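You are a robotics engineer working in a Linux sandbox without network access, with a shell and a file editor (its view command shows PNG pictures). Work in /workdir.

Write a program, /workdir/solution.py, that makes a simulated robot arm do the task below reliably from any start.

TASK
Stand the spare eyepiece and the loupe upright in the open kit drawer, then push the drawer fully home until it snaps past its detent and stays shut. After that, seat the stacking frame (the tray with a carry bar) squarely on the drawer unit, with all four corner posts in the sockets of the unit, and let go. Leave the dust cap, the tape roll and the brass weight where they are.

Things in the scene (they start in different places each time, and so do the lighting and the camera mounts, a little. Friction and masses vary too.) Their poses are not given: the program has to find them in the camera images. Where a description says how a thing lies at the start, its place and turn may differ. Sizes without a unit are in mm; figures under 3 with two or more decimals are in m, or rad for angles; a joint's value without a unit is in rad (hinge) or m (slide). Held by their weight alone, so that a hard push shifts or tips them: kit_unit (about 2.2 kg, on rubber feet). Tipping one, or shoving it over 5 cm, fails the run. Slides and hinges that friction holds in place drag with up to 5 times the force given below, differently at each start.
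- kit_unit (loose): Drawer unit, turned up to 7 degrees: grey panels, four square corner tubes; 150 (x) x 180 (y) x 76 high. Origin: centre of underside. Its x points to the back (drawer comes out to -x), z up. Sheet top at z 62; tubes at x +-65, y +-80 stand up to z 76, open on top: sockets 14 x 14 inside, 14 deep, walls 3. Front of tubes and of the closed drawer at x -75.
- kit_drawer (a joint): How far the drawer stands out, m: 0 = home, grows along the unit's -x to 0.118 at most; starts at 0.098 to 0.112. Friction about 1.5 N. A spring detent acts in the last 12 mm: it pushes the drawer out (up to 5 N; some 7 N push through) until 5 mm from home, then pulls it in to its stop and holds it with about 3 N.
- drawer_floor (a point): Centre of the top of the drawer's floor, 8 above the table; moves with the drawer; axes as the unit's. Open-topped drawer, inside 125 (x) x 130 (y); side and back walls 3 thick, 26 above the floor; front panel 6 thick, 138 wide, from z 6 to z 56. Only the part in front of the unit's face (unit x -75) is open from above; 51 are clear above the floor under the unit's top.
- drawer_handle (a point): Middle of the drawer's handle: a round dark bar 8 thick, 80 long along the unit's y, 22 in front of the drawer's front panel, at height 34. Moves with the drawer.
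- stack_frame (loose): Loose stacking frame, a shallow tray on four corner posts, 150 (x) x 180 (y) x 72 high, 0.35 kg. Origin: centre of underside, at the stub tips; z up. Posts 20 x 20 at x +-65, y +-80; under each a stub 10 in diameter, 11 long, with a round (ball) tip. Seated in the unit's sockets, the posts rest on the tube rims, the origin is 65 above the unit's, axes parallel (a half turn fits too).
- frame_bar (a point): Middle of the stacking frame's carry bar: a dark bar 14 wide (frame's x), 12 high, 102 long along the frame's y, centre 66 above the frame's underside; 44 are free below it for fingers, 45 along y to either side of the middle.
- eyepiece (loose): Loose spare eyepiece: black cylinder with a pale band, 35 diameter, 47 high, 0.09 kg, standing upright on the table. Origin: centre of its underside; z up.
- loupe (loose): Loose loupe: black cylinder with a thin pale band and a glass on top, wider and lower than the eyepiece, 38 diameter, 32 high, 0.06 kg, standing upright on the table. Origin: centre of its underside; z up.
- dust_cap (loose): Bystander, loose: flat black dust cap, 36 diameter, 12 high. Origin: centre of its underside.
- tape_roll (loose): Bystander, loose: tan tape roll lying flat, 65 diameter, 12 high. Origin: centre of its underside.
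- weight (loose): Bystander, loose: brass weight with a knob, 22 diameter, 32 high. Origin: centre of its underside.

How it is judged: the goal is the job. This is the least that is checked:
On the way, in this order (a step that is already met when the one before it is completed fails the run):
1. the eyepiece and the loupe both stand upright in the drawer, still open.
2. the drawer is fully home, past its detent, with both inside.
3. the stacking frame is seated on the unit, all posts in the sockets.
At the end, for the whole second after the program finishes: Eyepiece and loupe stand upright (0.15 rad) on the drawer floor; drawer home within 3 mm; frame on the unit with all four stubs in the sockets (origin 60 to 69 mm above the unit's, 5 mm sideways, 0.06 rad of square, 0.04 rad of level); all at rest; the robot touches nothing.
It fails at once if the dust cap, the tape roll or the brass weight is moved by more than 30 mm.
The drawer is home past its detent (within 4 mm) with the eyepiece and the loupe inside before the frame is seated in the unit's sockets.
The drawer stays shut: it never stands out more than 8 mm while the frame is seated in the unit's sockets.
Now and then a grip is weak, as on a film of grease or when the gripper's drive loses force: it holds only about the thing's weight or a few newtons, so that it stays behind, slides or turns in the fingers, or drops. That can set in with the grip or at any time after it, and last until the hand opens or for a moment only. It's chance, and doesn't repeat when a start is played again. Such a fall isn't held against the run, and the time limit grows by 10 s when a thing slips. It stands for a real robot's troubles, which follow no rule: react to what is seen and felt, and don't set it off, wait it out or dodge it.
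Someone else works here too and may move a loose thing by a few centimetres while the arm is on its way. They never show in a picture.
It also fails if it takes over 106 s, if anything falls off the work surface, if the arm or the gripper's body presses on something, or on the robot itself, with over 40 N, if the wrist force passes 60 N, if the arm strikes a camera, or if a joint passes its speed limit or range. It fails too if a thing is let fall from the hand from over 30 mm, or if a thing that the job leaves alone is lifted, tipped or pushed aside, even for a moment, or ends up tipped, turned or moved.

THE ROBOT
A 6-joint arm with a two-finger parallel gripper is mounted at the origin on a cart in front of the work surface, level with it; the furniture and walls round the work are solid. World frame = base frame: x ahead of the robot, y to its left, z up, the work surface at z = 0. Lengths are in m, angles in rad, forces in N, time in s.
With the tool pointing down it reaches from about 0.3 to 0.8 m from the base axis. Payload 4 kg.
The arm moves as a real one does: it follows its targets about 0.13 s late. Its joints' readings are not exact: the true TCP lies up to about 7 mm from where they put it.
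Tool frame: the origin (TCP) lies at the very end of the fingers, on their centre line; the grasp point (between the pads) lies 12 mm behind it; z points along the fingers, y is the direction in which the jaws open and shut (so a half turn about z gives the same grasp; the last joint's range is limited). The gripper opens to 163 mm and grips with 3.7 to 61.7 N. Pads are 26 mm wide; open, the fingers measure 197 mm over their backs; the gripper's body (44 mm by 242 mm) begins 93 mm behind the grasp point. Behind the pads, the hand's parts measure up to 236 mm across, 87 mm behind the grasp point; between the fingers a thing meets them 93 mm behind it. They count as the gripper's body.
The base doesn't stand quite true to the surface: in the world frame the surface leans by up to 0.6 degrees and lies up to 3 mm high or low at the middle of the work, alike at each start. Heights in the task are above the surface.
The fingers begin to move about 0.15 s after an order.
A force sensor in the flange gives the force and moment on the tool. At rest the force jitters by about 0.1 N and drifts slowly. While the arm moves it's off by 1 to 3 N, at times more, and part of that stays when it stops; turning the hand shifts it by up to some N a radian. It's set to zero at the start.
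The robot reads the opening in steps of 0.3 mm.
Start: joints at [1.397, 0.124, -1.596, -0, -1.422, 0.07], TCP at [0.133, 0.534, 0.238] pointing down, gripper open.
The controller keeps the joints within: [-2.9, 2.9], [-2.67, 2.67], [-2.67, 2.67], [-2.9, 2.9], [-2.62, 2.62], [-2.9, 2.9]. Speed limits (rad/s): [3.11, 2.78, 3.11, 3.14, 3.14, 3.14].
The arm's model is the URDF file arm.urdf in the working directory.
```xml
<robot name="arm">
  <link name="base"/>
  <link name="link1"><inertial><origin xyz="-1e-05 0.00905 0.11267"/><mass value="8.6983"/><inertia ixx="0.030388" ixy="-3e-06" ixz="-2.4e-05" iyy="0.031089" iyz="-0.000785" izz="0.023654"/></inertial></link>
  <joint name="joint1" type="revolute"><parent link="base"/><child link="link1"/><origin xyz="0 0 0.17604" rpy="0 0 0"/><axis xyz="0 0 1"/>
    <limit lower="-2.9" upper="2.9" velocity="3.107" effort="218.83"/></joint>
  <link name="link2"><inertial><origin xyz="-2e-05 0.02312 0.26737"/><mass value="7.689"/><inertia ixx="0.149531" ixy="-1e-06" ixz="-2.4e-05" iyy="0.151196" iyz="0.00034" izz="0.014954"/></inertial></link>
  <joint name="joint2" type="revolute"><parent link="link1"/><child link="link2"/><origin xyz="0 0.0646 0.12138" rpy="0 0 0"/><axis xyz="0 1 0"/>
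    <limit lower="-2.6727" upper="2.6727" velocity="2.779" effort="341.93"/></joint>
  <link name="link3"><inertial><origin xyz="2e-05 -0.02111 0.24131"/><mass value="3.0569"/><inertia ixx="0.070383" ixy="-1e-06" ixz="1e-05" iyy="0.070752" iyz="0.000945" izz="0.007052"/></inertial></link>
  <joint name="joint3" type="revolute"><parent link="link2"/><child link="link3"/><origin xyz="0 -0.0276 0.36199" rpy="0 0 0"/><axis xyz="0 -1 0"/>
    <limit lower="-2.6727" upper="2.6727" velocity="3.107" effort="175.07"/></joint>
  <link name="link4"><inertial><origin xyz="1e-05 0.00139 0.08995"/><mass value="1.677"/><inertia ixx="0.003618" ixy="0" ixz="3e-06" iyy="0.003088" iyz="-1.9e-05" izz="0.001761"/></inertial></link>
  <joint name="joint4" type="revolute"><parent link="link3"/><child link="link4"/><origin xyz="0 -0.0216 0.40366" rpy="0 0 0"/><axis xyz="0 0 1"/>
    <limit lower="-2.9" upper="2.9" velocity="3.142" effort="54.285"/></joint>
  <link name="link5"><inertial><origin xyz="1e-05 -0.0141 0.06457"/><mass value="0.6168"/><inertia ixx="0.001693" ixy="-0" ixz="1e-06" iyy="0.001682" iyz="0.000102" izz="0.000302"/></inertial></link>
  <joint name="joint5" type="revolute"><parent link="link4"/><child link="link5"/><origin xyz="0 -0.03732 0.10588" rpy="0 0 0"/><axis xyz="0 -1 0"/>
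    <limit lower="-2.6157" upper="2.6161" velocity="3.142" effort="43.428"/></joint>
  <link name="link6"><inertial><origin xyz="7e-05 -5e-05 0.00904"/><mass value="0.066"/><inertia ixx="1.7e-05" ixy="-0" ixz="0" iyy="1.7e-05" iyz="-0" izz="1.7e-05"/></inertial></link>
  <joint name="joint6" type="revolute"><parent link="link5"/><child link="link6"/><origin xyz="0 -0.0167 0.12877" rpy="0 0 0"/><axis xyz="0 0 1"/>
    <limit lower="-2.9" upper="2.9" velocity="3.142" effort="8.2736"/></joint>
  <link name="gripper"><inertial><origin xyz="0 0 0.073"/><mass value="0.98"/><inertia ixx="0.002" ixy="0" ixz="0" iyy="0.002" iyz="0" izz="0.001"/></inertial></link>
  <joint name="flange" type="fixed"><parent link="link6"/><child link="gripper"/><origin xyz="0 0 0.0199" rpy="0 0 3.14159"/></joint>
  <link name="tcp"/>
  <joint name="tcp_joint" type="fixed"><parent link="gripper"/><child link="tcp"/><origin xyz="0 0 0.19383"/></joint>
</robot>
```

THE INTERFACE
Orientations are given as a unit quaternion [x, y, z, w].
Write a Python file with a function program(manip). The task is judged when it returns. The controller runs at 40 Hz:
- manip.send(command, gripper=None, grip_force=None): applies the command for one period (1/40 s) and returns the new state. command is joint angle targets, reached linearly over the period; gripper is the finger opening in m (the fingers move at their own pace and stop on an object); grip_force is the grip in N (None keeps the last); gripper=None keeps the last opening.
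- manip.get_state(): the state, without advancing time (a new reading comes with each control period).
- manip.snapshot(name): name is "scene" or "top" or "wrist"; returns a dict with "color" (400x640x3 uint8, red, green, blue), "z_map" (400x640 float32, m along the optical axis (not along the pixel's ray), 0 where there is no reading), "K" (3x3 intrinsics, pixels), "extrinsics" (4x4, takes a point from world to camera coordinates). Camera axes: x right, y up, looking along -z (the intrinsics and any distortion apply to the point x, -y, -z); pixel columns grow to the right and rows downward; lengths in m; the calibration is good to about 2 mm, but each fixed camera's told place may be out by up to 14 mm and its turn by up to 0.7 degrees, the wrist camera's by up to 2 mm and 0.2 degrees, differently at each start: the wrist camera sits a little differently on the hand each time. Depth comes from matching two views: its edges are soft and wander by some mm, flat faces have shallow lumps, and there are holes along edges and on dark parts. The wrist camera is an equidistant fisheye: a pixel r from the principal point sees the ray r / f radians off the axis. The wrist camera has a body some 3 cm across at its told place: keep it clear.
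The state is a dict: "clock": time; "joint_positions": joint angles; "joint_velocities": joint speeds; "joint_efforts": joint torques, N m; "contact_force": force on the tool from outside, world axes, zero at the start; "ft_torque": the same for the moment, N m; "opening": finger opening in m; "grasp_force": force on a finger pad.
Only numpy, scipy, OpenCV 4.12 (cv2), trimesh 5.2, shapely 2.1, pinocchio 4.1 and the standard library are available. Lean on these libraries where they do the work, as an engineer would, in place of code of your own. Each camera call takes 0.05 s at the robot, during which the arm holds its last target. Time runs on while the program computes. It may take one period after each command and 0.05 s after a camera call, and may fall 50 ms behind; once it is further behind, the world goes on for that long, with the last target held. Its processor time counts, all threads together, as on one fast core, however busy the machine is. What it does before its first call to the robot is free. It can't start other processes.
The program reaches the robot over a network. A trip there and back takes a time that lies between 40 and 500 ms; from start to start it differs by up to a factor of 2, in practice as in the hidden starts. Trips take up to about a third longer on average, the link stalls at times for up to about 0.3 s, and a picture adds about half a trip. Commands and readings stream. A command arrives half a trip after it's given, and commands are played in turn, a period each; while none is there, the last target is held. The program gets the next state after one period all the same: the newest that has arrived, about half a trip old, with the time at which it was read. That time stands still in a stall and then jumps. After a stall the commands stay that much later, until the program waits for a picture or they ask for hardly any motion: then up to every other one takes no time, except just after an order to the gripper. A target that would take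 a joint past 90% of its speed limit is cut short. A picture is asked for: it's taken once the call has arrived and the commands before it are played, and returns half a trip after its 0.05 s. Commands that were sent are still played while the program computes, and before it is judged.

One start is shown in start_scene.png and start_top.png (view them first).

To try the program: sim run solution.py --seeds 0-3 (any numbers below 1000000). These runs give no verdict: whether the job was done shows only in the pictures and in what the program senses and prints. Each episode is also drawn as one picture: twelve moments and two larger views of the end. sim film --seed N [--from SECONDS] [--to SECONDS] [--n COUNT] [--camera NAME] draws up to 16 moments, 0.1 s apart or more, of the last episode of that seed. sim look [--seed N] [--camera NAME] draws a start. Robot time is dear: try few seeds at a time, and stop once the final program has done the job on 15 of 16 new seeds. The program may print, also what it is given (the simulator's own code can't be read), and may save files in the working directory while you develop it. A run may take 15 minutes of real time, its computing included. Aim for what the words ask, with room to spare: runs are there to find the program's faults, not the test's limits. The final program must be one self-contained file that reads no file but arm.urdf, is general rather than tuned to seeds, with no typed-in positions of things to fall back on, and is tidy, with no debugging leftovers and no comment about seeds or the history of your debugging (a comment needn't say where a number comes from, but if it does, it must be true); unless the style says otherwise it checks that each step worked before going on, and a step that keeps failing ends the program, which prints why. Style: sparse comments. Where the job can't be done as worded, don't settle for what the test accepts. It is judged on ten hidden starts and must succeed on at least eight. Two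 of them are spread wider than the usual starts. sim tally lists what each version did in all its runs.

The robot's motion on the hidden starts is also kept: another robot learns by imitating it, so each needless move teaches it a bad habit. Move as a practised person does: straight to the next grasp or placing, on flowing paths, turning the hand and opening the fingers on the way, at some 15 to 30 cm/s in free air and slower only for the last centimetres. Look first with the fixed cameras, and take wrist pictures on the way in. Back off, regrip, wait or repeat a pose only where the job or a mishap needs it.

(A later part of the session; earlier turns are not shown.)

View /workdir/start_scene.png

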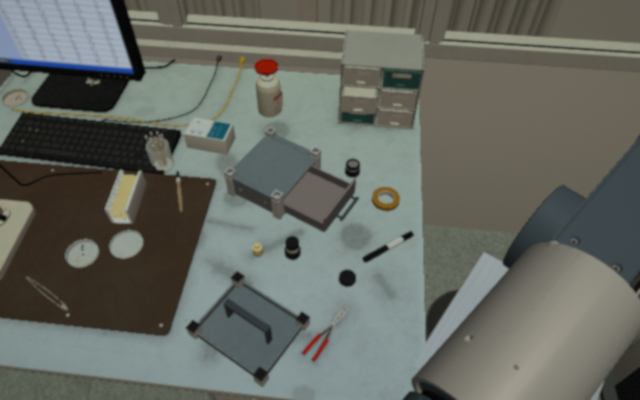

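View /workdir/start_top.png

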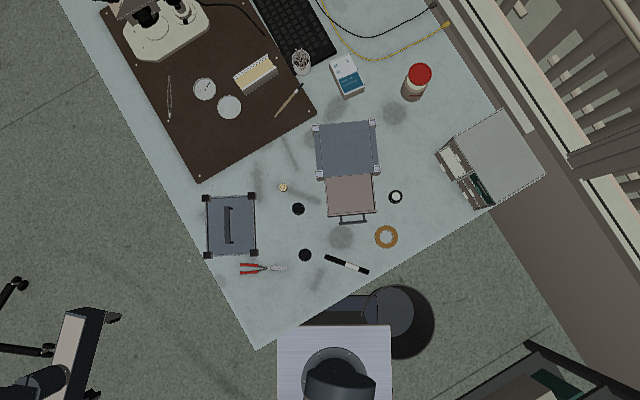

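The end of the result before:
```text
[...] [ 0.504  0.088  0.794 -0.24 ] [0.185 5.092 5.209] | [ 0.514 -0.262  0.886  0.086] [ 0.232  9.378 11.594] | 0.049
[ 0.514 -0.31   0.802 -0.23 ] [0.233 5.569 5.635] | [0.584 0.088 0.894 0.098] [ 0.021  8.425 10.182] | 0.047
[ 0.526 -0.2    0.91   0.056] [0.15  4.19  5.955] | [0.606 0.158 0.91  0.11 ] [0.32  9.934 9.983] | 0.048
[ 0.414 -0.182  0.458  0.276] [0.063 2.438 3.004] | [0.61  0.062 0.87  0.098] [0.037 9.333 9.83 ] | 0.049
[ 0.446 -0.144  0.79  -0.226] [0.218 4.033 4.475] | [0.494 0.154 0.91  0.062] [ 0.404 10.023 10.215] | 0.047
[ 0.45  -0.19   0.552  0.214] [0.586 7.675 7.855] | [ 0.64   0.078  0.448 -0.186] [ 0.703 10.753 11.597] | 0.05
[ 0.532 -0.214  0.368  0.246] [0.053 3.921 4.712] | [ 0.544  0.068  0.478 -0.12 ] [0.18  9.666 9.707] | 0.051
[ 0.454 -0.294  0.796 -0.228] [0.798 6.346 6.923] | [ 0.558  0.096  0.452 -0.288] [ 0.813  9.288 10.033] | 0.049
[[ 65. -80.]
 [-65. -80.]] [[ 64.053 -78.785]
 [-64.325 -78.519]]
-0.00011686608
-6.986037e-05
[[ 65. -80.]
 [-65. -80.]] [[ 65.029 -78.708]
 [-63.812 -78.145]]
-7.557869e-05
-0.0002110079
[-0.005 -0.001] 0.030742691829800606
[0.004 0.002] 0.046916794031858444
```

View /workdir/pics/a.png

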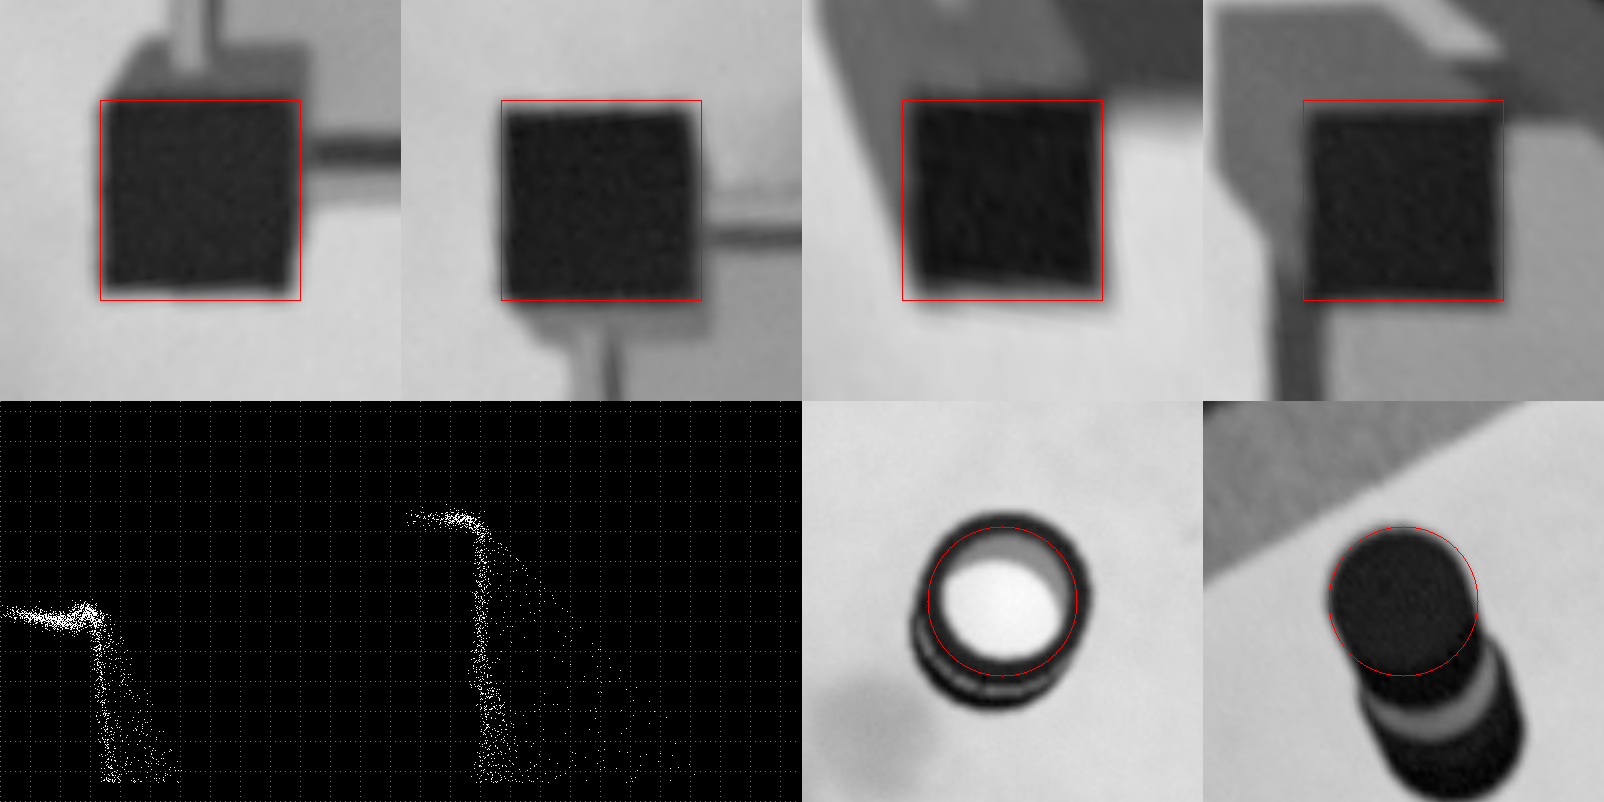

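```bash
cd /workdir; cat > solution.py <<'E'
"""Stow the eyepiece and the loupe in the kit drawer, shut it, and seat the stacking frame on the unit.

Poses are in a frame levelled on the work surface. The hand frame has its origin at the TCP,
z up the fingers, y along the jaws and x towards the wrist camera.
"""
from dataclasses import dataclass

import cv2
import numpy as np
import pinocchio as pin
from scipy import ndimage
from scipy.optimize import least_squares
from scipy.spatial import ConvexHull

cv2.setNumThreads(1)

DT = 1 / 40
TCP_TO_HAND = np.diag([1.0, -1.0, -1.0, 1.0])
FINGER = 0.017
FAST, SLOW, TURN_RATE = 0.28, 0.1, 1.5
GRIP = 16.0
ATTEMPTS = 5

CELL = 0.003
MAP_MIN = np.array([0.15, -0.6])
MAP_SHAPE = (284, 400)

CORNERS = np.array([[0.065, 0.08], [0.065, -0.08], [-0.065, -0.08], [-0.065, 0.08]])
UNIT_FACE, SHEET_Z, TUBE_Z = -0.075, 0.062, 0.076
DRAWER_FLOOR_Z, PANEL, PANEL_Z, SLOT_Y = 0.008, 0.006, 0.056, 0.029
HANDLE_X, HANDLE_Z, HANDLE_R = UNIT_FACE - 0.022, 0.034, 0.004
TRAY_Z, POST_Z, BAR_Z, BAR_WIDTH, SEATED_Z = 0.016, 0.042, 0.072, 0.014, 0.065

# Flat tops of a thing: (height, weight, rectangles as centre x, y and half sizes).
SQUARES = [(x, y, 0.01, 0.01) for x, y in CORNERS]
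UNIT_TOPS = [(SHEET_Z, 1, [(0, 0, 0.075, 0.084)]), (TUBE_Z, 1, SQUARES)]
FRAME_TOPS = [(TRAY_Z, 0.5, [(0, 0, 0.07, 0.085)]), (POST_Z, 1, SQUARES), (BAR_Z, 2, [(0, 0, 0.007, 0.051)])]


@dataclass(frozen=True)
class Cylinder:
    name: str
    radius: float
    shoulder: float
    top_radius: float
    height: float
    glass: bool


EYEPIECE = Cylinder("eyepiece", 0.0175, 0.02, 0.0145, 0.047, False)
LOUPE = Cylinder("loupe", 0.019, 0.016, 0.0175, 0.0315, True)


class Failure(Exception):
    """The job cannot go on."""


class Mishap(Exception):
    """One attempt at a step went wrong."""


# ---------------------------------------------------------------- geometry

def pose(x=0.0, y=0.0, z=0.0, yaw=0.0, pitch=0.0, roll=0.0):
    T = np.eye(4)
    T[:3, :3] = pin.rpy.rpyToMatrix(float(roll), float(pitch), float(yaw))
    T[:3, 3] = x, y, z
    return T


def coords(T):
    """Inverse of pose(), with the yaw taken within half a turn of the bearing from the base."""
    roll, pitch, yaw = pin.rpy.matrixToRpy(T[:3, :3].copy())
    bearing = np.arctan2(T[1, 3], T[0, 3])
    return np.array([*T[:3, 3], bearing + wrap(yaw - bearing), pitch, roll])


def wrap(angle):
    return (angle + np.pi) % (2 * np.pi) - np.pi


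def raised(p, dz):
    return p + [0, 0, dz, 0, 0, 0]


def tilt(T):
    return np.arccos(np.clip(T[2, 2], -1, 1))


def inv(T):
    return np.linalg.inv(T)


def apply(T, points):
    if points.ndim == 3:
        return cv2.transform(points, T[:3])
    return points @ T[:3, :3].T + T[:3, 3]


def lattice(half_x, half_y, cell):
    nx, ny = round(half_x / cell), round(half_y / cell)
    return np.meshgrid(np.arange(-nx, nx + 1) * cell, np.arange(-ny, ny + 1) * cell, indexing="ij")


def box_points(low, high, counts):
    return np.stack(np.meshgrid(*map(np.linspace, low, high, counts)), -1).reshape(-1, 3)


def disc(radius_cells):
    return cv2.getStructuringElement(cv2.MORPH_ELLIPSE, (2 * radius_cells + 1,) * 2)


# ---------------------------------------------------------------- perception

def fit_plane(points, tolerances):
    """Pose that takes the plane z = 0 onto the dominant near-level plane among the points."""
    A, z = np.c_[points[:, :2], np.ones(len(points))], points[:, 2]
    counts, edges = np.histogram(z, np.arange(z.min(), z.max() + 2 * tolerances[0], tolerances[0]))
    c = np.array([0, 0, edges[counts.argmax()] + tolerances[0] / 2])
    for tolerance in tolerances:
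        near = np.abs(A @ c - z) < tolerance
        c = np.linalg.lstsq(A[near], z[near], rcond=None)[0]
    return pose(z=c[2], pitch=-np.arctan(c[0]), roll=np.arctan(c[1]))


def correlate(image, template):
    return cv2.matchTemplate(image.astype(np.float32), template.astype(np.float32), cv2.TM_CCORR)


def peak(score):
    """Offset of a score map's maximum from the map's centre, in cells, and its value."""
    i, j = np.unravel_index(score.argmax(), score.shape)
    offset = np.array([i, j]) - (np.array(score.shape) - 1) / 2
    for axis, (line, k) in enumerate(((score[:, j], i), (score[i], j))):
        if 0 < k < len(line) - 1:
            offset[axis] += 0.5 * (line[k + 1] - line[k - 1]) / max(2 * line[k] - line[k - 1] - line[k + 1], 1e-9)
    return offset, float(score[i, j])


def ring_mean(image, inner, outer, cell):
    r = np.hypot(*lattice(outer, outer, cell))
    ring = ((r >= inner) & (r <= outer)).astype(np.float32)
    return cv2.filter2D(image.astype(np.float32), -1, ring / ring.sum())


def pixel_rays(K, shape, fisheye):
    v, u = np.indices(shape, np.float32)
    x, y = (u - float(K[0, 2])) / float(K[0, 0]), (v - float(K[1, 2])) / float(K[1, 1])
    if fisheye:
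        r = cv2.magnitude(x, y) + 1e-9
        stretch = np.tan(np.minimum(r, 1.5)) / r
        x, y = x * stretch, y * stretch
    return cv2.merge([x, -y, np.full(shape, -1, np.float32)])


class View:
    """One picture, levelled on the work surface that it shows. A wrist picture comes with its mount."""

    def __init__(self, shot, surface=np.eye(4), mount=None, opening=0.0):
        self.wrist = mount is not None
        self.K = np.asarray(shot["K"], float)
        self.gray = cv2.cvtColor(shot["color"], cv2.COLOR_RGB2GRAY).astype(np.float32)
        depth = np.asarray(shot["z_map"], np.float32)
        local = pixel_rays(self.K, depth.shape, self.wrist) * depth[..., None]
        self.valid = depth > 0
        self.hidden = np.zeros(depth.shape, bool)
        if self.wrist:
            x, y, z = cv2.split(apply(mount, local))
            x, y = np.abs(x), np.abs(y)
            fingers = (x < 0.018) & (np.abs(y - (opening + FINGER) / 2) < 0.012) & (z > -0.004)
            body = (x < 0.06) & (y < 0.14) & (z > 0.075)
            hand = cv2.morphologyEx((self.valid & (fingers | body)).view(np.uint8), cv2.MORPH_OPEN, np.ones((3, 3)))
            self.hidden = cv2.dilate(hand, np.ones((13, 13))) > 0
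        self.seen = self.valid & ~self.hidden

        camera = inv(np.asarray(shot["extrinsics"], float))
        band, tolerances = 0.05, (0.012, 0.01, 0.008, 0.006, 0.005)
        if self.wrist:
            band, tolerances = 0.015, (0.003, 0.002, 0.002, 0.0015, 0.0015)
        sample = apply(inv(surface) @ camera, local[::4, ::4][self.seen[::4, ::4]])
        reach = np.hypot(sample[:, 0], sample[:, 1])
        sample = sample[(np.abs(sample[:, 2]) < band) & (reach > 0.3) & (reach < 0.9)]
        self.surface = surface @ fit_plane(sample, tolerances) if len(sample) > 500 else surface
        self.camera = inv(self.surface) @ camera
        self.points = apply(self.camera, local)
        self.hand = self.camera @ inv(mount) if self.wrist else None

    def slice(self, T, half_x, half_y, cell):
        """Look through a rectangle in the xy plane of T: brightness, and the height above that plane
        of what is seen there (NaN without a reading, infinite behind the hand or outside the picture)."""
        X, Y = lattice(half_x, half_y, cell)
        x, y, z = cv2.split(apply(inv(self.camera) @ T, np.dstack([X, Y, 0 * X]).astype(np.float32)))
        r = cv2.magnitude(x, y) + 1e-9
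        scale = np.arctan2(r, -z) / r if self.wrist else -1 / z
        u = (self.K[0, 2] + self.K[0, 0] * x * scale).astype(np.float32)
        v = (self.K[1, 2] - self.K[1, 1] * y * scale).astype(np.float32)
        height = apply(inv(T), cv2.remap(self.points, u, v, cv2.INTER_NEAREST))[..., 2]
        height[cv2.remap(self.valid.view(np.uint8), u, v, cv2.INTER_NEAREST) == 0] = np.nan
        height[cv2.remap(self.hidden.view(np.uint8), u, v, cv2.INTER_NEAREST, borderValue=1) > 0] = np.inf
        return cv2.remap(self.gray, u, v, cv2.INTER_LINEAR), height

    def cloud(self, T, low, high):
        """The points that lie in a box in the frame T, in that frame."""
        points = apply(inv(T), self.points)
        inside = cv2.inRange(points, np.array(low, float), np.array(high, float)) > 0
        return points[inside & self.seen].astype(float)

    def heights(self):
        """Height map, NaN where nothing was seen."""
        keep = self.seen.copy()
        if self.wrist:
            z = np.ascontiguousarray(self.points[..., 2])
            z = np.where(self.valid, z, cv2.medianBlur(z, 5))
            keep &= (cv2.morphologyEx(z, cv2.MORPH_GRADIENT, np.ones((3, 3))) < 0.015) & (z < 0.22)
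            keep[1::2] = False
        points = self.points[keep]
        i, j = np.rint((points[:, :2] - MAP_MIN) / CELL).astype(int).T
        inside = (i >= 0) & (j >= 0) & (i < MAP_SHAPE[0]) & (j < MAP_SHAPE[1])
        grid = np.full(MAP_SHAPE[0] * MAP_SHAPE[1], -9, np.float32)
        np.maximum.at(grid, i[inside] * MAP_SHAPE[1] + j[inside], points[inside, 2])
        grid = grid.reshape(MAP_SHAPE)
        grid = np.where(grid > -9, grid, cv2.morphologyEx(grid, cv2.MORPH_CLOSE, np.ones((3, 3))))
        return np.where(grid > -9, grid, np.nan)


def evidence(height, tolerance):
    """+1 where a slice lies on a surface, -1 where it is empty, 0 where that is not known."""
    return (np.abs(height) <= tolerance).astype(np.float32) - (height < -tolerance)


def match_tops(view, tops, guess, reach, degrees, cell=0.003):
    """Best fit of a thing's flat tops, shifted and turned from the guess: its pose and the share that agrees."""
    tolerance, rim, size = (0.004 if view.wrist else 0.008), 0.009, 0.129
    X, Y = lattice(size, size, cell)
    layers, templates = [], []
    for z, weight, rects in tops:
        layers.append(evidence(view.slice(guess @ pose(z=z), size + reach, size + reach, cell)[1], tolerance))
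        gap = np.min([np.maximum(np.abs(X - x) - a, np.abs(Y - y) - b) for x, y, a, b in rects], axis=0)
        templates.append(weight * np.clip(-2 * gap / cell, -1, 1) * (gap < rim))
    layers, templates = np.dstack(layers), np.dstack(templates)
    middle = ((X.shape[0] - 1) / 2,) * 2
    fits = []
    for angle in degrees:
        turned = cv2.warpAffine(templates, cv2.getRotationMatrix2D(middle, float(angle), 1), X.shape)
        fits.append((*peak(correlate(layers, turned)), angle))
    offset, score, angle = max(fits, key=lambda fit: fit[1])
    return guess @ pose(*offset * cell, yaw=np.radians(angle)), score / np.abs(templates).sum()


def match_corners(view, T, z, half, polarity):
    """Refine a pose on the outlines of four bright (+1) or dark (-1) corner squares at height z.
    Returns the pose and the number of squares that it rests on."""
    cell, size, reach = 0.0004, 0.012, 0.006
    X, Y = lattice(size, size, cell)
    gap = (np.maximum(np.abs(X), np.abs(Y)) - half) / 0.0006
    outline = -polarity * gap * np.exp(-gap ** 2 / 2)
    outline /= np.where(outline > 0, outline[outline > 0].sum(), -outline[outline < 0].sum())
    model, found = [], []
    for corner in CORNERS:
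        gray, height = view.slice(T @ pose(*corner, z), size + reach, size + reach, cell)
        offset, contrast = peak(correlate(np.log(gray + 20), outline))
        i, j = np.rint(offset + reach / cell).astype(int)
        covered = height[i:i + X.shape[0], j:j + X.shape[1]] > 0.01
        if contrast > 0.06 and covered.mean() < 0.1 and np.abs(offset).max() * cell < reach - cell:
            model.append(complex(*corner))
            found.append(complex(*(corner + offset * cell)))
    while model:
        a, b = np.array(model), np.array(found)
        yaw = np.angle(np.vdot(a - a.mean(), b - b.mean())) if len(a) > 1 else 0.0
        shifts = b - a * np.exp(1j * yaw)
        misfit = np.abs(shifts - shifts.mean())
        if misfit.max() < 0.0012:
            return T @ pose(shifts.mean().real, shifts.mean().imag, yaw=yaw), len(a)
        if len(a) == 2:
            break
        del model[misfit.argmax()], found[misfit.argmax()]
    return T, 0


def find_unit(view, guess, corners_needed=2):
    """The unit's pose, or None. It is looked for where it was, then further off."""
    for reach, degrees in ((0.009, [0]), (0.066, range(-14, 15, 2))):
        T, share = match_tops(view, UNIT_TOPS, guess, reach, degrees)
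        T, corners = match_corners(view, T, TUBE_Z, 0.01, +1)
        if share > 0.1 and corners >= corners_needed:
            return T
    return None


def level_on_tray(view, T):
    """Correct a frame pose's height and tilt on the floor of the tray."""
    points = view.cloud(T @ pose(z=TRAY_Z), (-0.055, -0.07, -0.03), (0.055, 0.07, 0.025))[::3]
    if len(points) < 300:
        return T
    return T @ pose(z=TRAY_Z) @ fit_plane(points, (0.01, 0.006, 0.004, 0.003, 0.002, 0.0015)) @ pose(z=-TRAY_Z)


def find_frame(view, guess, reach, degrees):
    """The frame's pose, or None."""
    T, share = match_tops(view, FRAME_TOPS, guess, reach, degrees)
    T, corners = match_corners(view, level_on_tray(view, T), POST_Z, 0.0095, -1)
    return T if share > 0.3 and corners >= 2 else None


def find_ridge(view, unit, z, half_y):
    """Unit x of the crosswise strip whose top is at height z in front of the unit, or None."""
    x = view.cloud(unit, (-0.23, -half_y, z - 0.004), (UNIT_FACE - 0.01, half_y, z + 0.004))[:, 0]
    if len(x) < 30:
        return None
    counts, edges = np.histogram(x, np.arange(-0.23, UNIT_FACE, 0.001))
    middle = edges[ndimage.gaussian_filter1d(counts.astype(float), 2).argmax()]
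    return np.median(x[np.abs(x - middle) < 0.006])


def spot_from_above(view, item):
    """Places where the top camera may be seeing the cylinder, likeliest first."""
    cell, size, level = 0.002, (0.36, 0.54), 0.028
    centre = pose(0.55, 0, level)
    gray, height = view.slice(centre, *size, cell)
    known = np.isfinite(height)
    gray = np.minimum(gray / np.percentile(gray[np.abs(height + level) < 0.008], 65), 1)
    height = np.where(known, height, 0)
    top = level + ring_mean(height, 0, 0.01, cell) / (ring_mean(known, 0, 0.01, cell) + 0.05)
    around = level + ring_mean(np.maximum(height, -level), 0.028, 0.034, cell)
    black = ring_mean(gray, 0.013 if item.glass else 0, item.top_radius, cell)
    misfits = [np.maximum(black - 0.2, 0) / 0.12,
               (ring_mean(gray, 0.024, 0.03, cell) - 1) / 0.2,
               (ring_mean(gray, 0, 0.007, cell) - (1.0 if item.glass else 0.2)) / 0.25,
               (top - item.height + 0.005) / 0.008,
               around / 0.012]
    cost = np.square(misfits).sum(0).astype(np.float32)
    i, j = np.nonzero((cost == cv2.erode(cost, np.ones((21, 21)))) & (cost < 25))
    return (centre[:2, 3] + np.c_[i, j] * cell - size)[np.argsort(cost[i, j])]


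def find_standing(view, item, guess, reach):
    """Pose of the cylinder standing in the plane of the guess and near it, or None."""
    cell, rim = 0.001, 0.005
    size = item.top_radius + rim
    gray, height = view.slice(guess @ pose(z=item.height), reach + size, reach + size, cell)
    holes = np.isnan(height)
    if holes.all():
        return None
    height = height[tuple(ndimage.distance_transform_edt(holes, return_distances=False, return_indices=True))]
    r = np.hypot(*lattice(size, size, cell))
    template = np.clip((item.top_radius - r) / cell, -1, 1) * (r < size)
    score = correlate(evidence(height, 0.004), template) / np.abs(template).sum()
    band = (np.abs(r - item.top_radius + 0.003) < 0.001).astype(float)
    black = correlate(gray, band / band.sum()) < 0.55 * np.percentile(view.gray, 80)
    offset, share = peak(score * black)
    return guess @ pose(*offset * cell) if share > 0.5 else None


def fit_cylinder(item, points, place, start):
    """Fit the parameters of the pose place(parameters) to points on the cylinder: the pose and the share that fits."""
    points = points[::len(points) // 400 + 1]

    def distances(parameters):
        x, y, z = apply(inv(place(parameters)), points).T
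        gaps = [np.array([np.hypot(x, y) - radius, np.abs(z - top / 2) - top / 2])
                for radius, top in ((item.radius, item.shoulder), (item.top_radius, item.height))]
        return np.min([np.linalg.norm(np.maximum(g, 0), axis=0) + np.minimum(g.max(0), 0) for g in gaps], axis=0)

    fit = least_squares(distances, start, loss="cauchy", f_scale=0.001, x_scale=(0.01, 0.01, 0.5), max_nfev=20)
    return place(fit.x), np.mean(np.abs(fit.fun) < 0.0015)


def find_in_hand(view, item, expected):
    """Pose of the held cylinder in the hand frame, or None. Between the pads it can only slide and turn."""
    points = view.cloud(view.hand, (-0.04, -0.012, -0.025), (0.04, 0.012, 0.055))
    if len(points) < 60:
        return None
    middle = pose(z=item.height / 2)
    x, _, z = (expected @ middle)[:3, 3]
    lean = np.arctan2(expected[0, 2], expected[2, 2])
    for slide, turn in ((0, 0), (0.01, 0), (0.005, 0.6), (0.005, -0.6), (0.005, 1.4), (0.005, -1.4)):
        T, share = fit_cylinder(item, points, lambda p: pose(p[0], 0, p[1], pitch=p[2]) @ inv(middle),
                                (x, z - slide, lean + turn))
        if share > 0.65:
            return T
    return None


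class Obstacles:
    """Height map of the bench: begun from the top camera, corrected with wrist pictures."""

    def __init__(self, top_view, arm_points):
        self.xy = MAP_MIN + np.moveaxis(np.indices(MAP_SHAPE), 0, -1) * CELL
        grid = cv2.medianBlur(np.nan_to_num(top_view.heights()), 3)
        arm = np.zeros(MAP_SHAPE, np.uint8)
        cv2.polylines(arm, [self.cells(arm_points)[:, ::-1].astype(np.int32)], False, 1, round(0.3 / CELL))
        grid[(grid < 0.01) | ((arm > 0) & (grid > 0.09))] = 0
        self.grid = grid
        self.tall = np.where(grid > 0.095, grid, 0)
        self.grown = {}

    @staticmethod
    def cells(points):
        return np.rint((points[:, :2] - MAP_MIN) / CELL).astype(int)

    def register(self, heights):
        """Shift the map onto a wrist picture's; returns the shift."""
        n, known = 12, np.isfinite(heights)
        cost = cv2.matchTemplate(np.pad(np.minimum(self.grid, 0.07), n), np.clip(np.nan_to_num(heights), 0, 0.07),
                                 cv2.TM_SQDIFF, mask=known.astype(np.uint8))
        shift = -peak(-cost)[0]
        self.grid, self.tall = (ndimage.shift(g, np.rint(shift), order=0) for g in (self.grid, self.tall))
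        return shift * CELL

    def update(self, heights):
        heights = np.where(heights < 0.003, 0, heights)
        self.grid = np.maximum(np.where(np.isnan(heights), self.grid, heights), self.tall)
        self.grown = {}

    def stamp(self, xy, radius, height):
        cv2.circle(self.grid, self.cells(xy[None])[0, ::-1].tolist(), round(radius / CELL), float(height), -1)
        self.grid = np.maximum(self.grid, self.tall)
        self.grown = {}

    def gap(self, points, margin):
        """Least height of the points over the map, with everything on it widened by a margin in cells."""
        if margin not in self.grown:
            self.grown[margin] = cv2.dilate(self.grid, disc(margin))
        i, j = np.clip(self.cells(points), 0, np.array(MAP_SHAPE) - 1).T
        return (points[:, 2] - self.grown[margin][i, j]).min()

    def room(self, points):
        """Sideways room round the points, up to 15 mm; negative if they collide."""
        return next((m * CELL for m in range(5, -1, -1) if self.gap(points, m) > 0.003), -CELL)


# ---------------------------------------------------------------- motion

class Arm:
    def __init__(self, manip, model):
        self.manip, self.model, self.data = manip, model, model.createData()
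        self.tcp = model.getFrameId("tcp")
        self.state = manip.get_state()
        self.q = np.array(self.state["joint_positions"], float)
        self.opening = self.state["opening"]
        self.surface = np.eye(4)

    def fk(self, q):
        pin.framesForwardKinematics(self.model, self.data, np.asarray(q, float))
        return self.data.oMf[self.tcp].homogeneous @ TCP_TO_HAND

    def ik(self, p, q):
        goal = pin.SE3(self.surface @ pose(*p) @ TCP_TO_HAND)
        for _ in range(30):
            J = pin.computeFrameJacobian(self.model, self.data, q, self.tcp)
            error = pin.log6(pin.updateFramePlacement(self.model, self.data, self.tcp).actInv(goal)).vector
            if np.abs(error).max() < 1e-5:
                return q if np.all(np.abs(q) < self.model.upperPositionLimit - 0.05) else None
            step = np.linalg.solve(J.T @ J + 1e-6 * np.eye(6), J.T @ error)
            q = q + step * min(1, 0.4 / np.abs(step).max())
        return None

    def reaches(self, p):
        """Whether the arm gets to p along a straight line."""
        q = self.q
        for between in np.linspace(self.target(), p, 6)[1:]:
            q = self.ik(between, q)
            if q is None:
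                return False
        return abs(q[5]) < 2.7 and abs(q[4]) > 0.3

    def target(self):
        return coords(inv(self.surface) @ self.fk(self.q))

    def measured(self):
        return coords(inv(self.surface) @ self.fk(self.state["joint_positions"]))

    def outline(self):
        """Joint origins and TCP."""
        tcp = self.fk(self.q)[:3, 3]
        return np.array([joint.translation for joint in self.data.oMi] + [tcp])

    def force(self):
        return np.array(self.state["contact_force"])

    def step(self, q):
        self.q = q
        self.state = self.manip.send(q, gripper=self.opening, grip_force=GRIP)

    def hold(self, seconds, until=lambda: False):
        for _ in range(round(seconds / DT)):
            self.step(self.q)
            if until():
                return True
        return False

    def follow(self, legs, guard=lambda: False, blend=0.35):
        """Run through legs (pose, speed[, opening]) with rounded corners. False if the guard stopped it."""
        knots, times = [self.target()], [0.0]
        for p, speed, *_ in legs:
            change = p - knots[-1]
            times.append(times[-1] + max(np.linalg.norm(change[:3]) / speed, np.linalg.norm(change[3:]) / TURN_RATE, 1e-3))
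            knots.append(p)
        t = np.arange(DT - blend / 2, times[-1] + blend / 2, DT)
        window = np.hanning(round(blend / DT) + 1)
        spread = t[:, None] + np.linspace(-blend / 2, blend / 2, len(window))
        path = np.array([np.interp(spread, times, k) @ window / window.sum() for k in np.transpose(knots)]).T
        for now, p in zip(t, path):
            leg = legs[np.searchsorted(times[1:-1], now)]
            if len(leg) > 2:
                self.opening = leg[2]
            q = self.ik(p, self.q)
            if q is None:
                raise Failure("the way leads out of the arm's reach")
            velocity = q - self.q
            self.step(q)
            if guard():
                self.stopped_at = velocity
                return False
        return True

    def brake(self):
        for share in np.linspace(1, 0, 8)[1:]:
            self.step(self.q + self.stopped_at * share)

    def probe(self, legs, limit, axis=(0, 0, 1), blend=0.3):
        """Follow legs unless the force along the axis rises by the limit; then return to where it was felt."""
        rest = self.force()
        if self.follow(legs, lambda: (self.force() - rest) @ axis > limit, blend):
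            return True
        self.follow([(self.measured(), FAST)], blend=0.1)
        return False

    def close(self, width):
        """Close the fingers; True if they hold something about that wide."""
        self.opening = 0.0
        recent = [np.inf] * 3

        def gripping():
            recent.append(self.state["opening"])
            firm = self.state["grasp_force"] > 0.7 * GRIP and abs(recent[-1] - recent[-3]) < 0.0004
            return firm or recent[-1] < width / 2

        self.hold(1.3, gripping)
        return abs(self.state["opening"] - width) < 0.004

    def release(self, opening):
        self.opening = opening
        self.hold(0.3)


# ---------------------------------------------------------------- the job

class Job:
    def __init__(self, manip, model):
        self.manip, self.arm = manip, Arm(manip, model)
        top = View(manip.snapshot("top"))
        self.mount = self.calibrate_mount()
        self.map = Obstacles(top, self.arm.outline())
        self.registered = False
        centre = pose(0.55, 0)
        self.unit, unit_share = match_tops(top, UNIT_TOPS, centre, 0.36, range(-16, 17, 4), 0.005)
        self.frame, frame_share = match_tops(top, FRAME_TOPS, centre, 0.42, range(-90, 90, 9), 0.005)
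        if min(unit_share, frame_share) < 0.3:
            raise Failure("the top camera does not show both the unit and the frame")
        self.places = {item: list(spot_from_above(top, item)) for item in (EYEPIECE, LOUPE)}
        if not all(self.places.values()):
            raise Failure("the top camera does not show both the eyepiece and the loupe")
        self.stands_out = 0.105
        self.stowed = {}

    def calibrate_mount(self):
        """The wrist camera's pose in the hand frame, centred between the pads that it sees."""
        shot = self.manip.snapshot("wrist")
        mount = inv(self.arm.fk(self.arm.q)) @ inv(np.asarray(shot["extrinsics"], float))
        rays = pixel_rays(shot["K"], shot["z_map"].shape, True)
        x, y, z = apply(mount, (rays * shot["z_map"][..., None]).reshape(-1, 3)).T
        face = (np.abs(x) < 0.006) & (z > 0.015) & (z < 0.05) & (np.abs(np.abs(y) - self.arm.opening / 2) < 0.005)
        sides = [y[face & (y * side > 0)] for side in (1, -1)]
        if min(map(len, sides)) < 50:
            return mount
        return pose(y=-np.mean([np.median(side) for side in sides])) @ mount

    def look(self, empty_handed=True):
        shot = self.manip.snapshot("wrist")
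        self.arm.state = self.manip.get_state()
        view = View(shot, self.arm.surface, self.mount, self.arm.state["opening"])
        self.arm.surface = view.surface
        if empty_handed:
            heights = view.heights()
            if not self.registered:
                shift = self.map.register(heights)
                self.unit, self.frame = pose(*shift) @ self.unit, pose(*shift) @ self.frame
                self.places = {item: [xy + shift for xy in places] for item, places in self.places.items()}
                self.registered = True
            self.map.update(heights)
        return view

    def hand_points(self, opening, fingers=True):
        camera = self.mount[:3, 3]
        parts = [box_points((-0.022, -0.121, 0.099), (0.022, 0.121, 0.15), (4, 21, 2)),
                 box_points(camera - 0.02, camera + 0.02, (4, 4, 2)),
                 box_points((-0.05, -0.05, 0.18), (0.05, 0.05, 0.27), (5, 5, 3)),
                 box_points((-0.1, -0.1, 0.29), (0.1, 0.1, 0.4), (7, 7, 2))]
        if fingers:
            finger = box_points((-0.013, opening / 2, 0), (0.013, opening / 2 + FINGER, 0.09), (6, 4, 7))
            parts += [finger, finger * [1, -1, 1]]
        return np.vstack(parts)

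    def route(self, goal, opening=None, load=None, lift=0.0):
        """Legs of a taut arch over the obstacles that ends at the goal, or as little above it as is safe."""
        start = self.arm.target()
        points = self.hand_points(self.arm.state["opening"])
        if load is not None:
            points = np.vstack([points, load])
        if opening is not None and opening < self.arm.state["opening"] + 0.06:
            points = np.vstack([points, self.hand_points(opening)])
        s = np.linspace(0, 1, 25)
        line = start + s[:, None] * (goal - start)
        line[0, 2] += lift
        margin = 6 if self.registered else 14
        line[:, 2] += [max(0, 0.018 - self.map.gap(apply(pose(*p), points), margin)) for p in line]
        hull = ConvexHull(np.vstack([np.c_[s, line[:, 2]], [[0, -1], [1, -1]]]))
        arch = line[sorted(k for k in hull.vertices if k < len(s))]
        grip = () if opening is None else (opening,)
        return [(arch[0], 0.7 * FAST)] + [(p, FAST, *grip) for p in arch[1:]]

    def travel(self, goal, opening=None, lift=0.0):
        self.arm.follow(self.route(goal, opening, lift=lift))

    def carry(self, goal, name, width, load):
        if not self.arm.follow(self.route(goal, load=load, lift=0.025), lambda: self.arm.state["opening"] < 0.6 * width):
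            self.arm.brake()
            raise Mishap(f"the {name} slipped out of the fingers")

    def nearest(self, options, opening):
        """Of equivalent hand poses, the reachable one with the least turning and room for the hand's body."""
        now, points = self.arm.target(), self.hand_points(opening, fingers=False)
        options = [p for p in map(coords, options) if self.arm.reaches(p)]
        if not options:
            raise Failure("a place is out of the arm's reach")
        return min(options, key=lambda p: abs(p[3] - now[3]) - 300 * self.map.room(apply(pose(*p), points)))

    def crosswise(self, x, y, z):
        """Hand pose at a point in the unit's frame, jaws along the drawer's travel."""
        return self.nearest([self.unit @ pose(x, y, z, side * np.pi / 2) for side in (1, -1)], 0)

    def see_unit(self, view, corners_needed=2):
        unit = find_unit(view, self.unit, corners_needed)
        if unit is not None:
            self.unit = unit
        return unit is not None

    def retry(self, step, *args):
        for _ in range(ATTEMPTS):
            try:
                return step(*args)
            except Mishap as mishap:
                reason = mishap
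                print(f"{self.arm.state['clock']:.1f} s: {mishap}")
        raise Failure(f"giving up after {ATTEMPTS} attempts: {reason}")

    # -- eyepiece and loupe

    def plan_grasp(self, item, T):
        """Hand pose and opening to take a standing cylinder with room to spare and little turning."""
        self.map.stamp(T[:2, 3], item.radius + 0.009, T[2, 3])
        now, onward = self.arm.target()[3], coords(self.unit)[3] + np.pi / 2
        bearing = np.arctan2(T[1, 3], T[0, 3])
        yaws = [yaw for yaw in (now, *(onward + np.radians(np.arange(-270, 91, 10)))) if abs(yaw - bearing) < 2.55]
        plans = []
        for spare, penalty in ((0.026, 0), (0.014, 0.8)):
            opening = 2 * item.radius + spare
            points = self.hand_points(opening)
            for yaw in yaws:
                p = np.array([T[0, 3], T[1, 3], T[2, 3] + 0.007, yaw, 0, 0])
                room = self.map.room(apply(pose(*p), points))
                turning = abs(yaw - now) + 0.7 * min(abs(yaw - onward), abs(yaw - onward + np.pi))
                plans.append((penalty + turning + ((0.015 - room) / 0.004) ** 2, p, opening, room))
        self.map.stamp(T[:2, 3], item.radius, T[2, 3] + item.height)
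        return min(plans, key=lambda plan: plan[0])[1:]

    def take(self, item):
        """Grasp a cylinder; returns its pose in the hand."""
        guess = pose(*self.places[item][0])
        grasp, opening, _ = self.plan_grasp(item, guess)
        self.travel(raised(grasp, item.height + 0.035), opening, lift=0)
        view = self.look()
        T = find_standing(view, item, pose(*self.places[item][0]), 0.07)
        if T is None:
            raise Failure(f"the {item.name} is not where it was seen")
        self.see_unit(view)
        self.places[item] = [T[:2, 3]]
        grasp, opening, room = self.plan_grasp(item, T)
        if room < 0:
            raise Failure(f"there is no room to grasp the {item.name}")
        above = raised(grasp, item.height + 0.01)
        if not self.arm.probe([(above, 0.2, opening), (raised(grasp, 0.02), 0.14), (grasp, SLOW)], 12):
            raise Mishap(f"the fingers touched something on the way down to the {item.name}")
        if not self.arm.close(2 * item.radius):
            self.arm.release(opening)
            raise Mishap(f"missed the {item.name}")
        self.map.stamp(T[:2, 3], item.radius + 0.009, T[2, 3])
        return pose(x=(inv(pose(*grasp)) @ T)[0, 3], z=T[2, 3] - grasp[2])

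    def slot(self, side):
        return UNIT_FACE - (self.stands_out - PANEL) / 2, side * SLOT_Y

    def stow(self, item):
        held = self.take(item)
        if self.stowed:
            side = -np.sign(next(iter(self.stowed.values()))[1])
        else:
            side = np.sign((inv(self.unit) @ pose(*self.arm.target()))[1, 3])
        r = item.radius
        load = apply(held, box_points((-r, -r, 0), (r, r, item.height), (5, 5, 2)))
        self.carry(self.crosswise(*self.slot(side), PANEL_Z + 0.02), item.name, 2 * r, load)

        view = self.look(empty_handed=False)
        held = find_in_hand(view, item, held)
        if held is None or not self.see_unit(view):
            raise Failure("cannot see")
        self.stands_out = UNIT_FACE + PANEL / 2 - find_ridge(view, self.unit, PANEL_Z, 0.069)
        spot = pose(*self.crosswise(*self.slot(side), DRAWER_FLOOR_Z))
        down = coords(spot @ inv(held))
        self.arm.probe([(raised(down, 0.055), 0.2), (raised(down, 0.012), 0.14), (down, 0.05)], 8)
        self.arm.release(2 * r + 0.009)
        T = find_standing(self.look(), item, spot, 0.02)
        if T is None:
            raise Failure("not standing")
        self.map.stamp(T[:2, 3], r, DRAWER_FLOOR_Z + item.height)
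        self.stowed[item] = (inv(self.unit) @ T)[:2, 3]

    # -- drawer

    def pusher(self, stands_out, z):
        """Hand pose at which the back of a closed finger touches the handle."""
        return self.crosswise(HANDLE_X - HANDLE_R - FINGER - stands_out, 0, z)

    def shut_drawer(self):
        z = HANDLE_Z - 0.012
        self.travel(self.pusher(self.stands_out + 0.012, 0.06), 0.0)
        view = self.look()
        if not self.see_unit(view):
            raise Failure("cannot see")
        self.stands_out = out = HANDLE_X - find_ridge(view, self.unit, HANDLE_Z + HANDLE_R, 0.04)
        for item, xy in self.stowed.items():
            if find_standing(view, item, self.unit @ pose(*xy, DRAWER_FLOOR_Z), 0.02) is None:
                raise Failure("not standing")
        legs = [(self.pusher(out + 0.012, 0.055), 0.2), (self.pusher(out + 0.012, z), 0.14),
                (self.pusher(out - 0.004, z), 0.06), (self.pusher(0.016, z), 0.13), (self.pusher(0, z), 0.03)]
        self.arm.probe(legs, 25, -self.unit[:3, 0])
        self.arm.hold(0.15)
        view = self.look()
        self.see_unit(view, 1)
        self.stands_out = HANDLE_X - find_ridge(view, self.unit, HANDLE_Z + HANDLE_R, 0.04)
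        if self.stands_out > 0.002:
            print("still out", self.stands_out)
        self.arm.follow([(self.pusher(0.01, z + 0.01), SLOW)])

    # -- stacking frame

    def bar_grasp(self):
        return self.nearest([self.frame @ pose(z=BAR_Z - 0.03, yaw=side * np.pi / 2) for side in (1, -1)], 0)

    def stack_frame(self):
        opening = BAR_WIDTH + 0.036
        self.travel(raised(self.bar_grasp(), 0.065), opening)
        frame = find_frame(self.look(), self.frame, 0.066, range(-30, 31, 3))
        if frame is None:
            raise Failure("cannot see")
        self.frame = frame
        grasp = self.bar_grasp()
        if not self.arm.probe([(raised(grasp, 0.045), 0.2), (grasp, 0.12)], 12) or not self.arm.close(BAR_WIDTH):
            self.arm.release(opening)
            raise Mishap("missed the frame's bar")
        held = inv(pose(*grasp)) @ frame
        load = apply(held, box_points((-0.075, -0.09, 0), (0.075, 0.09, 0), (11, 13, 1)))

        def seat(x=0.0, y=0.0, z=0.0):
            return self.nearest([self.unit @ pose(x, y, SEATED_Z + z, turn) @ inv(held) for turn in (0, np.pi)], 0)

        self.carry(seat(-0.075, 0.0, 0.03), "frame", BAR_WIDTH, load)
        view = self.look(empty_handed=False)
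        frame = find_frame(view, level_on_tray(view, view.hand @ held), 0.021, [0])
        if frame is None or not self.see_unit(view):
            raise Failure("cannot see")
        held = inv(view.hand) @ frame
        self.arm.probe([(seat(z=0.027), 0.18), (seat(z=0.014), 0.06), (seat(), 0.035)], 10)
        self.arm.release(opening)
        frame = find_frame(self.look(), pose(*self.arm.target()) @ held, 0.021, range(-6, 7, 3))
        print(coords(inv(self.unit) @ frame))
        self.arm.follow([(raised(self.arm.target(), 0.08), 0.2)])

    def run(self):
        for item in sorted(self.places, key=lambda item: -self.places[item][0][1]):
            self.retry(self.stow, item)
        self.retry(self.shut_drawer)
        self.retry(self.stack_frame)


def program(manip):
    model = pin.buildModelFromUrdf("arm.urdf")
    try:
        Job(manip, model).run()
        print("Done: eyepiece and loupe stowed, drawer shut, frame seated.")
    except Failure as failure:
        print(f"Stopped: {failure}")
E
cat > dev/tail.py <<'E'

# ---- development logging
import pickle as _pk, time as _tm, traceback as _tb, os as _os
_real=program
class _M:
    def __init__(s,m):s.m=m;s.log=[];s.shots=[];s.calls=[];s.t=0
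    def get_state(s):return s.m.get_state()
    def send(s,q,gripper=None,grip_force=None):
        st=s.m.send(q,gripper=gripper,grip_force=grip_force);s.log.append((np.array(q),gripper,st));s.t=st['clock'];return st
    def snapshot(s,n):
        d=s.m.snapshot(n);st=s.m.get_state();s.t=st['clock'];s.shots.append((n,d,st));return d
def _trace(name,M):
    f=globals()[name]
    def g(view,*a,**k):
        r=f(view,*a,**k);M.calls.append((name,len(M.shots)-1,M.t,[getattr(x,'name',x) for x in a],r,view.surface,view.hand));return r
    globals()[name]=g
def program(manip):
    M=_M(manip)
    for n in('find_unit','find_frame','find_ridge','find_standing','find_in_hand','find_lying'):
        if n in globals():_trace(n,M)
    cm=Job.calibrate_mount
    def c(s):M.mount=cm(s);M.job=s;return M.mount
    Job.calibrate_mount=c
    if '_hook' in globals():_hook(M)
    try:_real(M)
    except Exception:print(_tb.format_exc())
    finally:
        name='%x'%(_tm.time_ns()//1000%16**7);print('LOG',name)
        _pk.dump(dict(log=M.log,shots=M.shots,calls=M.calls,mount=M.mount),open('data/run_%s.pkl'%name,'wb'))
E
cat > dev/go.sh <<'E'
#!/bin/bash
cd /workdir; cat solution.py $2 dev/tail.py > dev/logged.py; sim run dev/logged.py --seeds $1 | tee -a dev/runs.txt
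E
chmod +x dev/go.sh; dev/go.sh 0
```

```text
seed 0: ran (2.28 s, 0.23 s of it while the program computed)
  peaks (forces smoothed over 0.04 s; joint_speed as a share of its limit): {'wrist_N': 0.05, 'joint_speed': 0.0}
  printed:
    Stopped: the way leads out of the arm's reach
    LOG fcdd2e9
seed 0 drawn, picture: /workdir/pics/film_18_0.png
1 run
```

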